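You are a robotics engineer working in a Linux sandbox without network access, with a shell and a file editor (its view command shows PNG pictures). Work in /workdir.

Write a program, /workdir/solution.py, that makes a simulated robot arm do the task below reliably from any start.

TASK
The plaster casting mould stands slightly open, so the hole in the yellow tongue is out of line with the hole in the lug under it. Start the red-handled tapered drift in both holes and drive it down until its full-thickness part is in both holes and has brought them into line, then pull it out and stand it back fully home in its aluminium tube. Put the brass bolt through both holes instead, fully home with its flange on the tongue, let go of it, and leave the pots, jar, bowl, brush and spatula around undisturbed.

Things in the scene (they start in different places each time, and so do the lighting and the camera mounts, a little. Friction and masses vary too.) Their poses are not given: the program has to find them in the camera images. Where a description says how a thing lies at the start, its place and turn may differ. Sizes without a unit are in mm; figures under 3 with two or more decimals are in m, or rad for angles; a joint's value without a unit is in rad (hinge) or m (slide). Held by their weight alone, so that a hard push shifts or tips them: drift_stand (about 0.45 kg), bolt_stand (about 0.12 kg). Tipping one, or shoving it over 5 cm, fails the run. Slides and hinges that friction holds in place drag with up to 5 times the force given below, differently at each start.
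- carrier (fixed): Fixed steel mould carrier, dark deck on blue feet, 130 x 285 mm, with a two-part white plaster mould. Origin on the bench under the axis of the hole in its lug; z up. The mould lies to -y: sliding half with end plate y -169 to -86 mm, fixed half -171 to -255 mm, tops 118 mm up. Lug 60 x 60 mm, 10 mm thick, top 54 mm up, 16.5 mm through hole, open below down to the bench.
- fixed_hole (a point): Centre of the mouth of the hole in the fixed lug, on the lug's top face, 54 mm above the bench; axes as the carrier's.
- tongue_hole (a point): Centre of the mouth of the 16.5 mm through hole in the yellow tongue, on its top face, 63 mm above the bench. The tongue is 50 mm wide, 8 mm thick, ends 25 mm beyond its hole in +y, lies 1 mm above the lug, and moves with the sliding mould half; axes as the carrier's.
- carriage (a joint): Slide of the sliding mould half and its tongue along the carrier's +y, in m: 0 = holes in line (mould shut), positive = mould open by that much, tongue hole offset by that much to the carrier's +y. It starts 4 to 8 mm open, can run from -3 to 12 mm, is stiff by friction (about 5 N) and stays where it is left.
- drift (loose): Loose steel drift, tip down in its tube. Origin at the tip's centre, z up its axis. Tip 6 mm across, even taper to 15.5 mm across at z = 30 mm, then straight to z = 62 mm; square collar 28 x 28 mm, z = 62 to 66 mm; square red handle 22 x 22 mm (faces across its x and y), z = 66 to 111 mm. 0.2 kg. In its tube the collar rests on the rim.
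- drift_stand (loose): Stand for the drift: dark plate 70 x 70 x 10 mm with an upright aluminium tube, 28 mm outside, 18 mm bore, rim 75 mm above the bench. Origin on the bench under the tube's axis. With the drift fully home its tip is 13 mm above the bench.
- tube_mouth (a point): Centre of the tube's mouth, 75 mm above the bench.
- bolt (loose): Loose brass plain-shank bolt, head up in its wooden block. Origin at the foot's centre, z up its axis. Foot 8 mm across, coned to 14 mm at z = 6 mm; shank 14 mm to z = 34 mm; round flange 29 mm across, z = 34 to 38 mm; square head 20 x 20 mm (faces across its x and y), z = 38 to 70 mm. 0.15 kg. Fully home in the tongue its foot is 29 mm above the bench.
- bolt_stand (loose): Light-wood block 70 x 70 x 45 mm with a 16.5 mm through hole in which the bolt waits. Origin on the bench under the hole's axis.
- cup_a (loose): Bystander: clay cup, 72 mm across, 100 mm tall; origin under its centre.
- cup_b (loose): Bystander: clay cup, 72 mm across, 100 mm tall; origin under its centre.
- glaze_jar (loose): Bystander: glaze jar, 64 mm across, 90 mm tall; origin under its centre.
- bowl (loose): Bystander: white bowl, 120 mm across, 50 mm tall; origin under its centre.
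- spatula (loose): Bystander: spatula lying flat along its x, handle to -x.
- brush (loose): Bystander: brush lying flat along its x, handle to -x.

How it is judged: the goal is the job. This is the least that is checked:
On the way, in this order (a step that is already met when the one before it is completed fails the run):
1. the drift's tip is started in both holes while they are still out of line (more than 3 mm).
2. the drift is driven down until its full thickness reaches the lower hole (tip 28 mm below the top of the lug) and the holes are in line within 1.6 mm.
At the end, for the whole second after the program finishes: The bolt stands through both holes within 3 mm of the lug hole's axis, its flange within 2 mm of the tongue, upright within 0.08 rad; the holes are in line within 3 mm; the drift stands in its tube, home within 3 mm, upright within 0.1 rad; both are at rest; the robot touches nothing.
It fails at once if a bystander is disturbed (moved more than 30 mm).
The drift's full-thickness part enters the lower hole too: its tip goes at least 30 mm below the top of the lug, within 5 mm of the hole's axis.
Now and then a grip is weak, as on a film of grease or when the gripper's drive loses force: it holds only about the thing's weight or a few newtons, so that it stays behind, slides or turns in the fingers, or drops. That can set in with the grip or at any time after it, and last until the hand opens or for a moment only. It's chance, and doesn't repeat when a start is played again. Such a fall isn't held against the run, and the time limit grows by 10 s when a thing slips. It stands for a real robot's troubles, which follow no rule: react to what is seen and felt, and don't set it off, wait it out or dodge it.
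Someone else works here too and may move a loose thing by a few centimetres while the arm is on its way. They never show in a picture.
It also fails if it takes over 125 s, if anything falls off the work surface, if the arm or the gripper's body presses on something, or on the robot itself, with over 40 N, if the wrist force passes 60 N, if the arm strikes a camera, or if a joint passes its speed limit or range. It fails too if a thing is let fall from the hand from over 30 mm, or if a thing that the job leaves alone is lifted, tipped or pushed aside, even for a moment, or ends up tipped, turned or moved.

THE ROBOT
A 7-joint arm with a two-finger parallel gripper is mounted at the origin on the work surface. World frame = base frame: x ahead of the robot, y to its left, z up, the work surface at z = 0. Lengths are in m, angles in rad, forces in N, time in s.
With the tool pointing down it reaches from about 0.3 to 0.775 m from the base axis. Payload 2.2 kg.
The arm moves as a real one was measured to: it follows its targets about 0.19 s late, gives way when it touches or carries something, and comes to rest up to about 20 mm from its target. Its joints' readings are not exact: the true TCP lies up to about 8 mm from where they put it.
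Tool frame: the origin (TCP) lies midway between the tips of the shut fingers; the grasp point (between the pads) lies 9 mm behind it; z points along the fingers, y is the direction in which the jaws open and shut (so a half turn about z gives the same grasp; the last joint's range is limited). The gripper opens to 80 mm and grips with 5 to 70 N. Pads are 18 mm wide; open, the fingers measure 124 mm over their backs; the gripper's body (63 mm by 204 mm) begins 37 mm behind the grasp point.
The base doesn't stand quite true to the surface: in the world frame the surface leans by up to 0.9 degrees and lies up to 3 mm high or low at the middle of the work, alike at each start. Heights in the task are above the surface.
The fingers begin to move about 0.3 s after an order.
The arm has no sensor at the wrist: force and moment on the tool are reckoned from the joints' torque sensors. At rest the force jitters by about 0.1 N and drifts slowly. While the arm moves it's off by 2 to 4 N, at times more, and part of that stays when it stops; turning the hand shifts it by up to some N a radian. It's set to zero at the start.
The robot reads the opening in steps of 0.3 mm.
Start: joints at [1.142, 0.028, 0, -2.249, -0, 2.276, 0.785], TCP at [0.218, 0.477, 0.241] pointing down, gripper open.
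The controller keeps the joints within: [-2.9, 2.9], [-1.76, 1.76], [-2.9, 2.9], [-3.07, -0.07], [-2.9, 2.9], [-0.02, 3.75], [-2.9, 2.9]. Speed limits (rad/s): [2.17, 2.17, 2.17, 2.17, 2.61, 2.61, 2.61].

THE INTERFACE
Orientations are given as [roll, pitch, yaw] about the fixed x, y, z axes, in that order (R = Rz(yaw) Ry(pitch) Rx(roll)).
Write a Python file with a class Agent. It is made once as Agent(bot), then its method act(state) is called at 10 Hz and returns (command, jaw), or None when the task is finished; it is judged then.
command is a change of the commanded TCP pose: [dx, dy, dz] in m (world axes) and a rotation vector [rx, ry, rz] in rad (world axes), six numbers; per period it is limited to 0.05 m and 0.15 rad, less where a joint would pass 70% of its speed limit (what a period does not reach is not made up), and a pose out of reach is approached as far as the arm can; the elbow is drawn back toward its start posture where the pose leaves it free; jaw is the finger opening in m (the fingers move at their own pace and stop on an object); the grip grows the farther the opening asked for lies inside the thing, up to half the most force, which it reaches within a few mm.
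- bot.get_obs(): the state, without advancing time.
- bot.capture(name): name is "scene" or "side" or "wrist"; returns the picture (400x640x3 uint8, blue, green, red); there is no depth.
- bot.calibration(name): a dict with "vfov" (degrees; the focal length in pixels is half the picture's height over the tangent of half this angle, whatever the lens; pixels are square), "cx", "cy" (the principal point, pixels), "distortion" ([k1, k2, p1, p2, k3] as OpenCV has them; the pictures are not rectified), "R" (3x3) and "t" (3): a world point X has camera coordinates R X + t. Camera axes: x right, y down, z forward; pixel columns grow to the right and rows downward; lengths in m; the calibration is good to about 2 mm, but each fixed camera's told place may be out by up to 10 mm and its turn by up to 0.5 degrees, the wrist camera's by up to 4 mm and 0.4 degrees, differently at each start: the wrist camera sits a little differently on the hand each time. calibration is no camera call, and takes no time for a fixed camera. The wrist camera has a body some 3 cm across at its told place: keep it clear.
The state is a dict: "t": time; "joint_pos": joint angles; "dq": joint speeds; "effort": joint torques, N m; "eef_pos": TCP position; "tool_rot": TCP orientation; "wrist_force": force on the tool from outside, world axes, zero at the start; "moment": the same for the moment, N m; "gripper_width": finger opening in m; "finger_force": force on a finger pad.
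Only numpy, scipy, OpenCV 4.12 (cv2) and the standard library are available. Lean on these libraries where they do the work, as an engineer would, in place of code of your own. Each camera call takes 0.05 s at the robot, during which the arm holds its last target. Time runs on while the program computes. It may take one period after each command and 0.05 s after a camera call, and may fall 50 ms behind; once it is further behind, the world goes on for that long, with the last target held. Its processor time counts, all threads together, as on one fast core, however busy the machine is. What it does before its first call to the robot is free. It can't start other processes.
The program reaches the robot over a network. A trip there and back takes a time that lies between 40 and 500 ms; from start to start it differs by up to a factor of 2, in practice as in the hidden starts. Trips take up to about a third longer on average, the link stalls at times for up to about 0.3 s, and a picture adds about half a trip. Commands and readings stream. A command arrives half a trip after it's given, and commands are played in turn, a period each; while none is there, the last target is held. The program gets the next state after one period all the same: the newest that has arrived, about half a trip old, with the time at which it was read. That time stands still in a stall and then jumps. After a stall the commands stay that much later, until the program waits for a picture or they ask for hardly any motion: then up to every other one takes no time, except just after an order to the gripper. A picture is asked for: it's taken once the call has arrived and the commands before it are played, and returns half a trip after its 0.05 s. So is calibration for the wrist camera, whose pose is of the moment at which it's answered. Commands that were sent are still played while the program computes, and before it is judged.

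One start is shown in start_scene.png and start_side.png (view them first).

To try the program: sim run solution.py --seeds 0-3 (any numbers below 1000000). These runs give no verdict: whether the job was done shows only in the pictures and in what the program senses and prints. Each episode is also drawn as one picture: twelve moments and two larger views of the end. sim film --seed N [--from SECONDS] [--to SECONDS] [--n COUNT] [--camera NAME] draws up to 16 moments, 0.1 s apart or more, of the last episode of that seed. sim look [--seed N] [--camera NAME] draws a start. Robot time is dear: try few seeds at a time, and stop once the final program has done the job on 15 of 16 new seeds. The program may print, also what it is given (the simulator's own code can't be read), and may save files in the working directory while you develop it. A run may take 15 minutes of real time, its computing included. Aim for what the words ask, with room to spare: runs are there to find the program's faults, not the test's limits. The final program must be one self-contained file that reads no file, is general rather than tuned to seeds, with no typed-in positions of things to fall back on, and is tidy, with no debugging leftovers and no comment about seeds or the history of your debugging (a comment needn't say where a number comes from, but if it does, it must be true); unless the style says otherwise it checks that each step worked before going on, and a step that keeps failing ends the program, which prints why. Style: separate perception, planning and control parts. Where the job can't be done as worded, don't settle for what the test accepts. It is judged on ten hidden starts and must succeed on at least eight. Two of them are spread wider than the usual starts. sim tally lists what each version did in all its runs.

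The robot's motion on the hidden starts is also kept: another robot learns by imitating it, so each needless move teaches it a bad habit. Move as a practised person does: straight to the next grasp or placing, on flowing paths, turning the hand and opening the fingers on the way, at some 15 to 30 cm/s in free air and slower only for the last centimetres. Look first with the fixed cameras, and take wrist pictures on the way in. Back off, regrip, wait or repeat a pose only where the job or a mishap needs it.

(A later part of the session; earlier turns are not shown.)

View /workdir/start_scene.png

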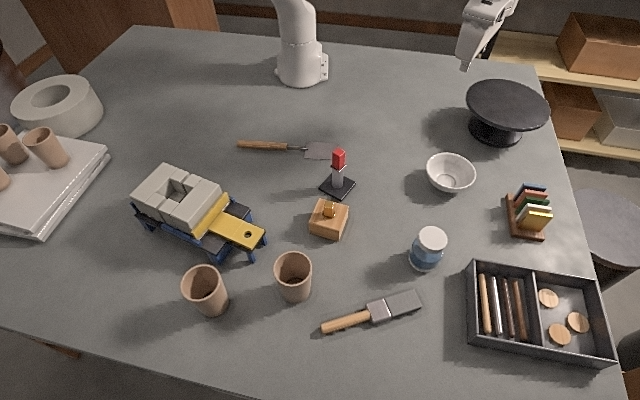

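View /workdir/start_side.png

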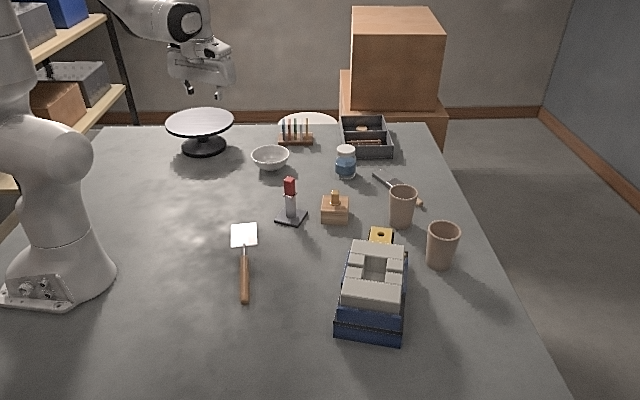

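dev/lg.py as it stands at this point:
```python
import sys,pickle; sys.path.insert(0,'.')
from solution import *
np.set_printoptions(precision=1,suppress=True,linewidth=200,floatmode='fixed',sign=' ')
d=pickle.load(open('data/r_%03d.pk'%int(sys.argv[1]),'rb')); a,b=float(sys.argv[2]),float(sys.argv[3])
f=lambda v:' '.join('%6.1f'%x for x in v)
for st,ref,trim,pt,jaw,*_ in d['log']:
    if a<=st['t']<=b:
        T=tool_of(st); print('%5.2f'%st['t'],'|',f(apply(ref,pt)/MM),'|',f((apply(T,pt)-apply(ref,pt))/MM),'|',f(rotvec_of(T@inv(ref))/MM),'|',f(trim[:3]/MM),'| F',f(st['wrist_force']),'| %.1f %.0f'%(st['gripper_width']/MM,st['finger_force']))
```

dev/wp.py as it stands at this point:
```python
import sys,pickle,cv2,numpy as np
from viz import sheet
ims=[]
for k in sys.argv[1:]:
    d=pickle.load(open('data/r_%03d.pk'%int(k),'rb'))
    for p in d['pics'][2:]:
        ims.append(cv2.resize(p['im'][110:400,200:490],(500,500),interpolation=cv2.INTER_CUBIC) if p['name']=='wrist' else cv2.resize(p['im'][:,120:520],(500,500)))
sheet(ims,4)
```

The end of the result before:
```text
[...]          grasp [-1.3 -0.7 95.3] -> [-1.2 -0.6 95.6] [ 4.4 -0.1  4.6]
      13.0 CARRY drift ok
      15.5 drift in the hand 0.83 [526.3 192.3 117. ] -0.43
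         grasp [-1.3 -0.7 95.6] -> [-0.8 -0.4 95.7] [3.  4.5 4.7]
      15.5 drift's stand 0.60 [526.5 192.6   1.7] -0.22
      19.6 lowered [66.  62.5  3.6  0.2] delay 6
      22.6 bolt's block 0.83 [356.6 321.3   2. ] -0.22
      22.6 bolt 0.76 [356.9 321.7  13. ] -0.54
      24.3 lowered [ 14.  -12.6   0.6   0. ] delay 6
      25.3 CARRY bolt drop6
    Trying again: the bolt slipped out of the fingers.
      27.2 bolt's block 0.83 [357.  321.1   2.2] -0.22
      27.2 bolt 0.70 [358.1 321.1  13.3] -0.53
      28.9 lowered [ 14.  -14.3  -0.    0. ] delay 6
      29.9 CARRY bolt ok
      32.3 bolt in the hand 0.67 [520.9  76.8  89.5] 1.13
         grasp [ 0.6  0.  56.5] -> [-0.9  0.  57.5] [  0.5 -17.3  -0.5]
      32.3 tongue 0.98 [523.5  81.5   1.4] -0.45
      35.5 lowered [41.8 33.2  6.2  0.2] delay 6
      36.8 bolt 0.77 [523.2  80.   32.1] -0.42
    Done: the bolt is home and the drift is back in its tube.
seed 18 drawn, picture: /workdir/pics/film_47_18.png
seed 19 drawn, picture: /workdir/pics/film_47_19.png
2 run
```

```bash
cd /workdir && python3 dev/lg.py 24 17 38 | cut -c1-160 | awk 'NR%3==0'; sim film --seed 16 --from 16 --to 40 --n 12 | tail -1
```

```text
17.22 |  415.0   38.1  149.9 |   22.2  -20.1   40.2 |   -0.2    1.2    3.2 |   -1.2   -0.1    2.9 | F   -2.1    0.4    1.2 | 46.0 0
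18.41 |  416.6   40.3  149.2 |   -1.5   -5.7   -0.9 |   10.8   54.6   69.1 |   -1.2   -0.1    2.9 | F   -2.1    0.7    1.3 | 46.0 0
18.73 |  419.5   44.4  147.9 |   -4.2   -9.8    0.5 |   38.6  143.6  195.3 |   -1.2   -0.1    2.9 | F   -2.2    0.5    0.3 | 46.0 0
19.02 |  423.1   49.5  146.3 |   -5.7  -13.0    4.0 |   82.2  222.1  317.0 |   -1.2   -0.1    2.9 | F   -3.2   -0.1    0.1 | 46.0 0
19.32 |  426.8   54.6  144.7 |   -8.6  -12.7    5.5 |  130.6  253.7  381.2 |   -1.2   -0.1    2.9 | F   -2.2    0.5    0.4 | 46.0 0
19.63 |  429.9   59.0  143.3 |  -10.0  -12.3    5.6 |  156.3  228.9  366.6 |   -1.2   -0.1    2.9 | F   -2.6   -0.4   -0.2 | 46.0 0
19.93 |  431.8   61.6  142.5 |  -13.3  -10.7    5.0 |  146.2  164.9  283.7 |   -1.2   -0.1    2.9 | F   -1.3    0.0   -0.1 | 46.0 0
20.23 |  432.1   62.0  138.4 |  -13.5   -6.4    6.9 |  108.7   81.5  155.0 |   -1.2   -0.1    2.9 | F   -2.9    0.7   -1.0 | 46.0 0
20.52 |  432.1   62.0  120.4 |   -2.4   -5.7   23.5 |   42.2   55.0   42.6 |   -1.2   -0.1    2.9 | F   -3.0    0.8   -1.0 | 46.0 0
20.82 |  432.1   62.0  102.4 |   -0.3    3.4   39.9 |    9.8   30.8    3.9 |   -1.2   -0.1    2.9 | F   -2.9    0.8   -0.6 | 46.0 0
21.13 |  432.1   62.0   84.4 |    1.2   -1.1   56.0 |   14.8   29.9   -8.4 |   -1.2   -0.1    2.9 | F   -2.7    2.9   -0.4 | 46.0 0
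21.43 |  432.1   62.0   66.4 |    2.9   -5.8   68.2 |   21.3   39.1  -10.3 |   -1.2   -0.1    2.9 | F   -2.5    2.6    0.0 | 46.0 0
21.73 |  432.1   62.0   46.7 |    4.1   -5.9   79.3 |   21.6   50.5   -5.9 |   -1.2   -0.1    2.9 | F   -1.6    2.2   -0.4 | 46.0 0
22.02 |  432.1   62.0   23.5 |    4.3   -5.1   93.1 |   18.3   52.8    5.6 |   -3.2    2.6   -4.0 | F   -2.7    0.8    1.5 | 46.0 0
22.33 |  432.1   62.0   17.4 |    5.8   -2.2   83.5 |   33.8   43.9    8.9 |   -5.1    2.8  -10.0 | F   -1.7    1.6    0.1 | 46.0 0
22.62 |  432.1   62.0   17.4 |    3.3   -0.6   57.4 |   39.1   42.3   -3.3 |   -5.1    2.8  -10.0 | F   -1.6    1.5    0.7 | 46.0 0
22.92 |  432.1   62.0   17.4 |    1.0    0.7   33.7 |   13.5   27.0    1.7 |   -5.1    2.8  -10.0 | F   -2.6    1.7    0.4 | 46.0 0
23.23 |  432.1   62.0   17.4 |    3.2    0.1   32.7 |   -5.5    6.4   -8.0 |   -5.1    2.8  -10.0 | F   -1.9    1.0   -0.4 | 45.0 0
23.52 |  432.1   62.0   17.4 |    3.9   -0.6   33.2 |   -2.2    5.6  -16.4 |   -5.1    2.8  -10.0 | F   -1.0    0.7   -1.0 | 18.0 0
23.82 |  432.1   62.0   17.4 |    3.7   -1.2   33.3 |   -0.9    9.1  -19.5 |   -5.1    2.8  -10.0 | F   -0.4    1.5   -0.3 | 14.0 0
24.12 |  432.1   62.0   17.4 |    3.0   -0.6   33.2 |    0.0   11.9  -21.0 |   -5.1    2.8  -10.0 | F   -1.4    0.6   -0.7 | 14.0 0
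24.43 |  432.1   62.0   21.0 |    2.7   -0.4   29.3 |   -1.3   14.5  -22.6 |   -5.1    2.8  -10.0 | F   -1.6    1.3   -0.3 | 14.0 0
24.73 |  432.1   62.0   62.8 |    2.5   -0.2  -12.7 |   -2.5   16.8  -24.0 |   -5.1    2.8  -10.0 | F   -1.4    1.4   -0.4 | 14.0 0
25.02 |  432.1   62.0  119.4 |    2.2   -0.2  -69.2 |   -4.3   19.1  -23.7 |   -5.1    2.8  -10.0 | F   -2.1    1.4   -0.7 | 23.3 0
25.33 |  431.6   61.8  149.9 |    4.5   -3.9  -72.3 |  -53.1  -25.1   15.1 |   -5.1    2.8  -10.0 | F   -2.6    0.8   -2.5 | 45.6 0
25.63 |  429.5   60.7  150.0 |    7.9   -0.8   -9.4 | -200.3 -168.9    9.0 |   -5.1    2.8  -10.0 | F   -2.4    1.2   -0.4 | 46.0 0
25.93 |  427.1   59.5  150.0 |    1.4    2.6   21.0 | -327.7 -258.3   14.8 |   -5.1    2.8  -10.0 | F   -1.5    2.2   -2.0 | 46.0 0
26.22 |  425.9   58.9  150.0 |    2.2    0.1   29.3 | -317.0 -254.4    4.1 |   -5.1    2.8  -10.0 | F   -2.2    3.3   -2.3 | 46.0 0
26.52 |  425.9   58.9  150.0 |    1.7   -1.4   28.4 | -155.9 -123.7    4.7 |   -5.1    2.8  -10.0 | F   -1.7    3.1   -1.0 | 46.0 0
28.43 |  426.5   59.2  149.4 |   -3.2   -4.3   26.0 |   14.2   35.2   23.2 |   -1.2   -0.2  -20.1 | F   -1.7    2.1   -1.1 | 46.0 0
28.73 |  428.8   60.0  146.9 |   -5.5   -5.2   28.5 |  160.8  153.8   14.1 |   -1.2   -0.2  -20.1 | F   -1.8    2.2   -1.1 | 46.0 0
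29.03 |  431.5   61.0  144.1 |   -5.6   -9.0   22.8 |  324.9  280.7   -5.9 |   -1.2   -0.2  -20.1 | F   -3.0    2.8    0.8 | 46.0 0
29.32 |  432.7   61.4  142.8 |   -3.2   -2.5   20.1 |  328.6  264.4   -7.8 |   -1.2   -0.2  -20.1 | F   -3.1    1.0    0.6 | 46.0 0
29.63 |  432.7   61.4  132.8 |   -3.8    2.8   25.6 |  155.5  144.3   -3.6 |   -1.2   -0.2  -20.1 | F   -2.4    1.3    1.4 | 46.0 0
29.93 |  432.7   61.4  114.8 |   -1.6    0.3   40.9 |   17.6   47.8   16.4 |   -1.2   -0.2  -20.1 | F   -2.7    1.6   -0.1 | 46.0 0
30.23 |  432.7   61.4   96.8 |    1.2   -4.7   58.0 |  -15.6   24.5   28.1 |   -1.2   -0.2  -20.1 | F   -2.1    1.3    0.0 | 46.0 0
30.52 |  432.7   61.4   78.8 |    1.7   -9.8   58.5 |  -15.9   25.3   23.5 |   -1.2   -0.2  -20.1 | F   -2.7    1.3    1.0 | 46.0 0
30.83 |  432.7   61.4   60.8 |    2.0   -9.3   57.2 |   -9.0   28.4   22.0 |   -1.8    3.3  -21.1 | F   -2.3    1.4    1.8 | 46.0 0
31.13 |  432.7   61.4   38.8 |    3.4   -6.9   62.6 |   -4.2   28.3   24.0 |   -3.1    5.3  -22.4 | F   -2.3    1.4    1.3 | 46.0 0
31.43 |  432.7   61.4   19.9 |    2.6   -3.8   64.6 |    2.3   14.4    2.5 |   -3.9    6.8  -24.2 | F   -2.1    1.8    0.8 | 46.0 0
31.73 |  432.7   61.4   17.8 |    1.4    0.7   44.6 |    2.8   -0.2  -15.3 |   -4.1    6.7  -24.5 | F   -1.7    1.8    0.8 | 46.0 0
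32.03 |  432.7   61.4   17.8 |    1.5    1.0   20.6 |    3.7   -6.7  -23.7 |   -4.1    6.7  -24.5 | F   -1.5    1.9    1.4 | 46.0 0
32.31 |  432.7   61.4   17.8 |    1.6    0.1    9.8 |   -9.8    0.2   -0.3 |   -4.1    6.7  -24.5 | F   -2.0    2.4    0.8 | 46.0 0
32.63 |  432.7   61.4   17.8 |    1.1    1.0    8.7 |  -14.2    7.1   12.0 |   -4.1    6.7  -24.5 | F   -1.6   -0.1    0.2 | 26.3 2
32.93 |  485.8   -3.6   23.3 |    1.8    2.2  -19.8 |  -15.4    9.2   16.4 |   -4.1    6.7  -24.5 | F   -2.4   -0.8    1.7 | 23.6 30
33.23 |  485.8   -3.6   86.5 |    1.7    2.9  -83.4 |  -15.4    9.9   17.5 |   -4.1    6.7  -24.5 | F   -1.6   -0.5    2.6 | 23.6 30
33.53 |  485.8   -3.6  150.5 |    5.8   -1.9 -133.3 |  -16.9   -2.9    6.2 |   -4.1    6.7  -24.5 | F   -2.1    2.0   -6.0 | 22.6 30
33.83 |  487.4   -2.6  180.5 |    3.7   -1.9 -102.4 |  -25.6  -33.5  -23.9 |   -4.1    6.7  -24.5 | F   -1.9    1.7   -5.5 | 22.0 32
34.13 |  495.3    2.6  175.7 |  -14.5   -1.9  -33.5 |  -43.4  -56.8  -58.8 |   -4.1    6.7  -24.5 | F   -1.9    1.8   -4.5 | 22.0 33
34.43 |  507.7   11.9  167.7 |  -30.7  -11.7    7.5 |  -95.1 -100.5 -102.5 |   -4.1    6.7  -24.5 | F   -2.1    1.5   -3.7 | 22.0 33
34.72 |  522.7   24.8  157.7 |  -36.4  -23.6   25.9 | -176.4 -175.8 -158.6 |   -4.1    6.7  -24.5 | F   -2.9    1.1   -2.8 | 22.0 33
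35.03 |  537.9   40.4  147.0 |  -39.6  -32.2   32.0 | -223.3 -238.0 -193.9 |   -4.1    6.7  -24.5 | F   -3.8    0.3   -4.6 | 22.0 33
35.33 |  551.8   57.4  137.0 |  -40.3  -39.6   32.4 | -242.5 -290.6 -218.4 |   -4.1    6.7  -24.5 | F   -4.3    0.3   -1.8 | 22.0 33
35.62 |  563.2   74.0  128.7 |  -37.7  -44.1   28.4 | -234.1 -331.7 -237.3 |   -4.1    6.7  -24.5 | F   -3.7    0.4   -2.6 | 22.0 33
35.93 |  571.9   88.9  122.8 |  -34.2  -43.3   15.3 | -219.1 -369.9 -255.0 |   -4.1    6.7  -24.5 | F   -4.6    1.4   -2.9 | 22.0 33
36.23 |  578.2  101.0  119.2 |  -26.1  -38.6   21.6 | -149.3 -389.3 -244.9 |   -4.1    6.7  -24.5 | F   -4.7    1.2   -3.3 | 22.0 33
36.53 |  582.7  109.7  117.8 |  -20.5  -31.9   17.0 | -119.4 -375.3 -213.7 |   -4.1    6.7  -24.5 | F   -3.4    1.8   -1.4 | 22.0 33
36.83 |  585.7  115.3  117.5 |  -10.0  -26.4   11.2 | -163.7 -354.8 -163.5 |   -4.1    6.7  -24.5 | F   -4.1    1.0   -1.8 | 22.0 33
37.12 |  587.2  118.0  117.7 |   -2.8  -19.6    5.9 | -113.4 -274.0 -118.4 |   -4.1    6.7  -24.5 | F   -4.0    1.4   -0.8 | 22.0 33
37.42 |  587.4  118.3  117.8 |    0.7   -7.5    2.8 |  -52.7 -165.9  -74.8 |   -4.1    6.7  -24.5 | F   -3.0   -1.0   -1.4 | 22.0 33
37.69 |  587.4  118.3  117.8 |    1.5   -2.4    1.0 |  -39.4  -96.2  -15.2 |   -2.4   -0.5  -24.5 | F   -3.8   -0.9    0.2 | 22.0 33
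picture: /workdir/pics/part_1_16.png
```

View /workdir/pics/part_1_16.png

```bash
cd /workdir && python3 - <<'E'
import pickle,numpy as np
np.set_printoptions(precision=2,suppress=True,linewidth=200)
L=pickle.load(open('data/r_024.pk','rb'))['log']
for l in L:
    if 19<l[0]['t']<23.5: print('%.2f'%l[0]['t'],np.array(l[0]['joint_pos']),np.array(l[0]['dq']))
E
python3 dev/wp.py 24
```

View /workdir/pics/m.png

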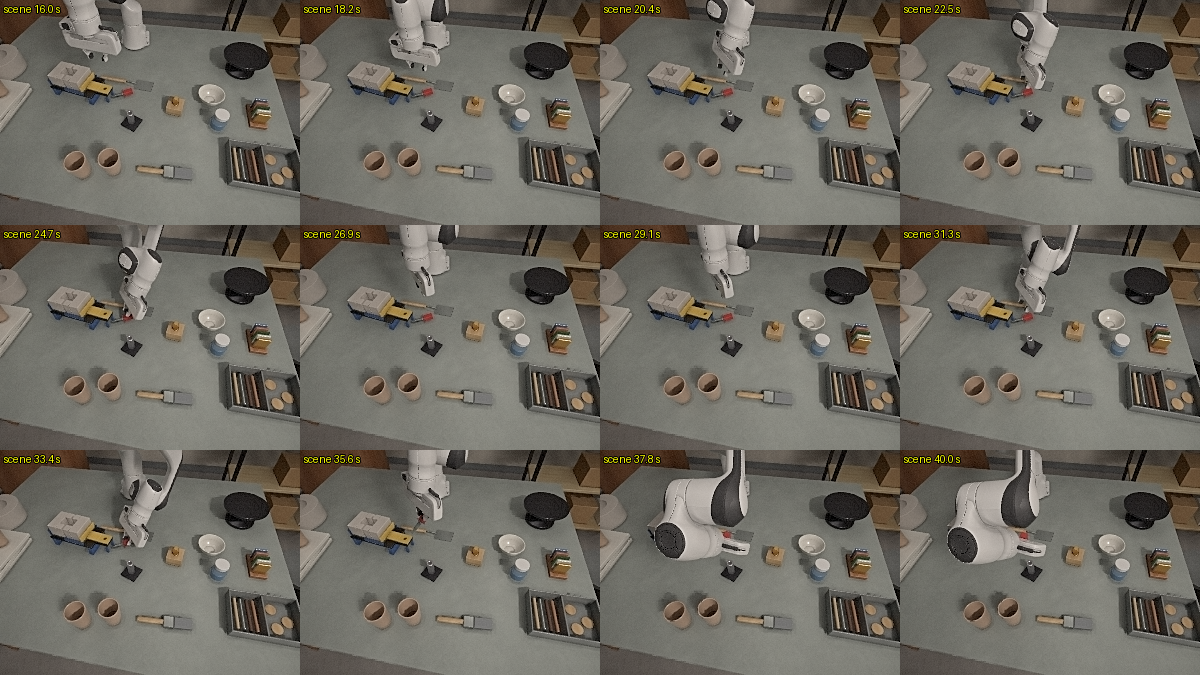

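```text
19.02 [ 0.07 -0.08  0.02 -2.68 -0.02  2.63  1.09] [ 0.   -0.05  0.04 -0.1  -0.13  0.21  0.38]
19.13 [ 0.07 -0.08  0.02 -2.69 -0.03  2.66  1.13] [ 0.   -0.05  0.05 -0.13 -0.19  0.27  0.51]
19.21 [ 0.07 -0.09  0.03 -2.7  -0.05  2.68  1.18] [-0.01 -0.04  0.07 -0.14 -0.28  0.31  0.65]
19.32 [ 0.07 -0.09  0.04 -2.72 -0.09  2.72  1.27] [-0.11 -0.03  0.16 -0.14 -0.46  0.36  0.88]
19.43 [ 0.05 -0.09  0.06 -2.74 -0.15  2.76  1.37] [-0.22 -0.02  0.24 -0.14 -0.67  0.36  1.11]
19.53 [ 0.02 -0.09  0.09 -2.75 -0.23  2.79  1.49] [-0.33 -0.    0.32 -0.11 -0.89  0.32  1.34]
19.63 [-0.02 -0.09  0.12 -2.76 -0.33  2.82  1.64] [-0.42  0.    0.39 -0.07 -1.11  0.24  1.57]
19.73 [-0.06 -0.09  0.17 -2.76 -0.45  2.84  1.8 ] [-0.48  0.    0.45 -0.02 -1.27  0.12  1.73]
19.82 [-0.11 -0.09  0.21 -2.76 -0.57  2.85  1.96] [-0.46 -0.    0.45 -0.   -1.3   0.03  1.78]
19.93 [-0.15 -0.09  0.25 -2.76 -0.7   2.85  2.16] [-0.36  0.    0.39  0.   -1.19 -0.    1.71]
20.03 [-0.18 -0.09  0.29 -2.76 -0.81  2.85  2.32] [-0.24  0.    0.3   0.03 -1.02 -0.03  1.53]
20.12 [-0.2  -0.09  0.31 -2.75 -0.9   2.83  2.45] [-0.1   0.06  0.22  0.12 -0.82 -0.28  1.34]
20.23 [-0.2  -0.08  0.33 -2.74 -0.97  2.8   2.57] [ 0.    0.14  0.16  0.2  -0.57 -0.38  1.08]
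20.33 [-0.2  -0.07  0.35 -2.71 -1.01  2.75  2.67] [-0.    0.17  0.18  0.24 -0.2  -0.48  0.65]
20.43 [-0.2  -0.05  0.36 -2.69 -1.02  2.7   2.72] [ 0.04  0.16  0.16  0.25 -0.07 -0.52  0.44]
20.52 [-0.19 -0.04  0.38 -2.67 -1.03  2.66  2.76] [ 0.07  0.14  0.13  0.2  -0.14 -0.42  0.46]
20.62 [-0.19 -0.02  0.39 -2.65 -1.05  2.63  2.8 ] [ 0.06  0.1   0.11  0.11 -0.17 -0.26  0.43]
20.73 [-0.18 -0.01  0.4  -2.65 -1.06  2.6   2.84] [-0.    0.05  0.14  0.04 -0.09 -0.15  0.26]
20.82 [-0.2  -0.01  0.43 -2.64 -1.07  2.6   2.86] [-0.32  0.01  0.41  0.01 -0.   -0.01  0.12]
20.92 [-0.24 -0.01  0.47 -2.64 -1.07  2.6   2.87] [-0.55  0.01  0.54  0.01  0.    0.    0.04]
21.03 [-0.3  -0.01  0.52 -2.64 -1.07  2.6   2.87] [-0.35  0.04  0.25  0.01 -0.05  0.03  0.  ]
21.13 [-0.32 -0.    0.53 -2.64 -1.07  2.6   2.87] [-0.05  0.06 -0.02  0.02 -0.05  0.01  0.  ]
21.23 [-0.31  0.    0.52 -2.64 -1.08  2.6   2.87] [ 0.25  0.07 -0.32  0.02 -0.06  0.03 -0.  ]
21.33 [-0.26  0.01  0.46 -2.64 -1.09  2.61  2.87] [ 0.83  0.08 -0.91  0.02 -0.05  0.04  0.  ]
21.43 [-0.16  0.02  0.36 -2.63 -1.09  2.61  2.87] [ 1.25  0.08 -1.3   0.03 -0.03  0.05 -0.  ]
21.53 [-0.01  0.03  0.2  -2.63 -1.09  2.62  2.87] [ 1.48  0.09 -1.5   0.03  0.    0.06 -0.  ]
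21.62 [ 0.13  0.03  0.06 -2.63 -1.09  2.62  2.87] [ 1.52  0.09 -1.53  0.03  0.    0.06 -0.  ]
21.73 [ 0.29  0.04 -0.1  -2.62 -1.09  2.63  2.87] [ 1.53  0.1  -1.52  0.03  0.    0.06 -0.  ]
21.82 [ 0.42  0.05 -0.23 -2.62 -1.09  2.63  2.87] [ 1.52  0.11 -1.52  0.02  0.    0.09  0.01]
21.93 [ 0.6   0.07 -0.4  -2.62 -1.09  2.65  2.87] [ 1.51  0.15 -1.52 -0.    0.    0.19  0.03]
22.02 [ 0.73  0.08 -0.54 -2.62 -1.09  2.67  2.87] [ 1.48  0.22 -1.52 -0.    0.05  0.36  0.02]
22.13 [ 0.89  0.11 -0.7  -2.62 -1.08  2.72  2.87] [ 1.37  0.33 -1.41  0.    0.16  0.43 -0.  ]
22.23 [ 1.    0.15 -0.82 -2.62 -1.06  2.76  2.87] [ 1.04  0.39 -1.02 -0.    0.21  0.37 -0.  ]
22.33 [ 1.09  0.19 -0.9  -2.62 -1.04  2.79  2.87] [ 0.44  0.41 -0.38 -0.    0.23  0.35 -0.  ]
22.43 [ 1.11  0.24 -0.92 -2.62 -1.01  2.83  2.87] [ 0.23  0.48 -0.21 -0.    0.3   0.45  0.  ]
22.53 [ 1.14  0.29 -0.94 -2.62 -0.98  2.88  2.87] [ 0.32  0.58 -0.25  0.    0.36  0.5  -0.  ]
22.62 [ 1.17  0.34 -0.96 -2.62 -0.95  2.93  2.87] [ 0.32  0.63 -0.2   0.    0.38  0.49 -0.  ]
22.73 [ 1.2   0.41 -0.98 -2.62 -0.9   2.98  2.87] [ 0.3   0.61 -0.14  0.    0.35  0.43  0.  ]
22.83 [ 1.23  0.47 -1.   -2.62 -0.87  3.02  2.87] [ 0.26  0.52 -0.12  0.    0.31  0.34  0.  ]
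22.92 [ 1.25  0.51 -1.   -2.62 -0.85  3.04  2.87] [ 0.21  0.41 -0.09  0.    0.26  0.25 -0.  ]
23.03 [ 1.27  0.54 -1.01 -2.62 -0.82  3.06  2.87] [ 0.2   0.19 -0.12 -0.    0.17 -0.01 -0.  ]
23.13 [ 1.29  0.55 -1.03 -2.62 -0.81  3.06  2.87] [ 0.15  0.02 -0.11 -0.01  0.1   0.   -0.  ]
23.23 [ 1.3   0.55 -1.03 -2.62 -0.8   3.06  2.87] [ 0.05  0.   -0.03 -0.    0.09 -0.   -0.  ]
23.33 [ 1.3   0.56 -1.03 -2.62 -0.79  3.06  2.87] [-0.   -0.   -0.   -0.01  0.09 -0.   -0.06]
23.43 [ 1.3   0.56 -1.03 -2.62 -0.78  3.06  2.86] [ 0.    0.    0.   -0.01  0.1  -0.   -0.08]
```

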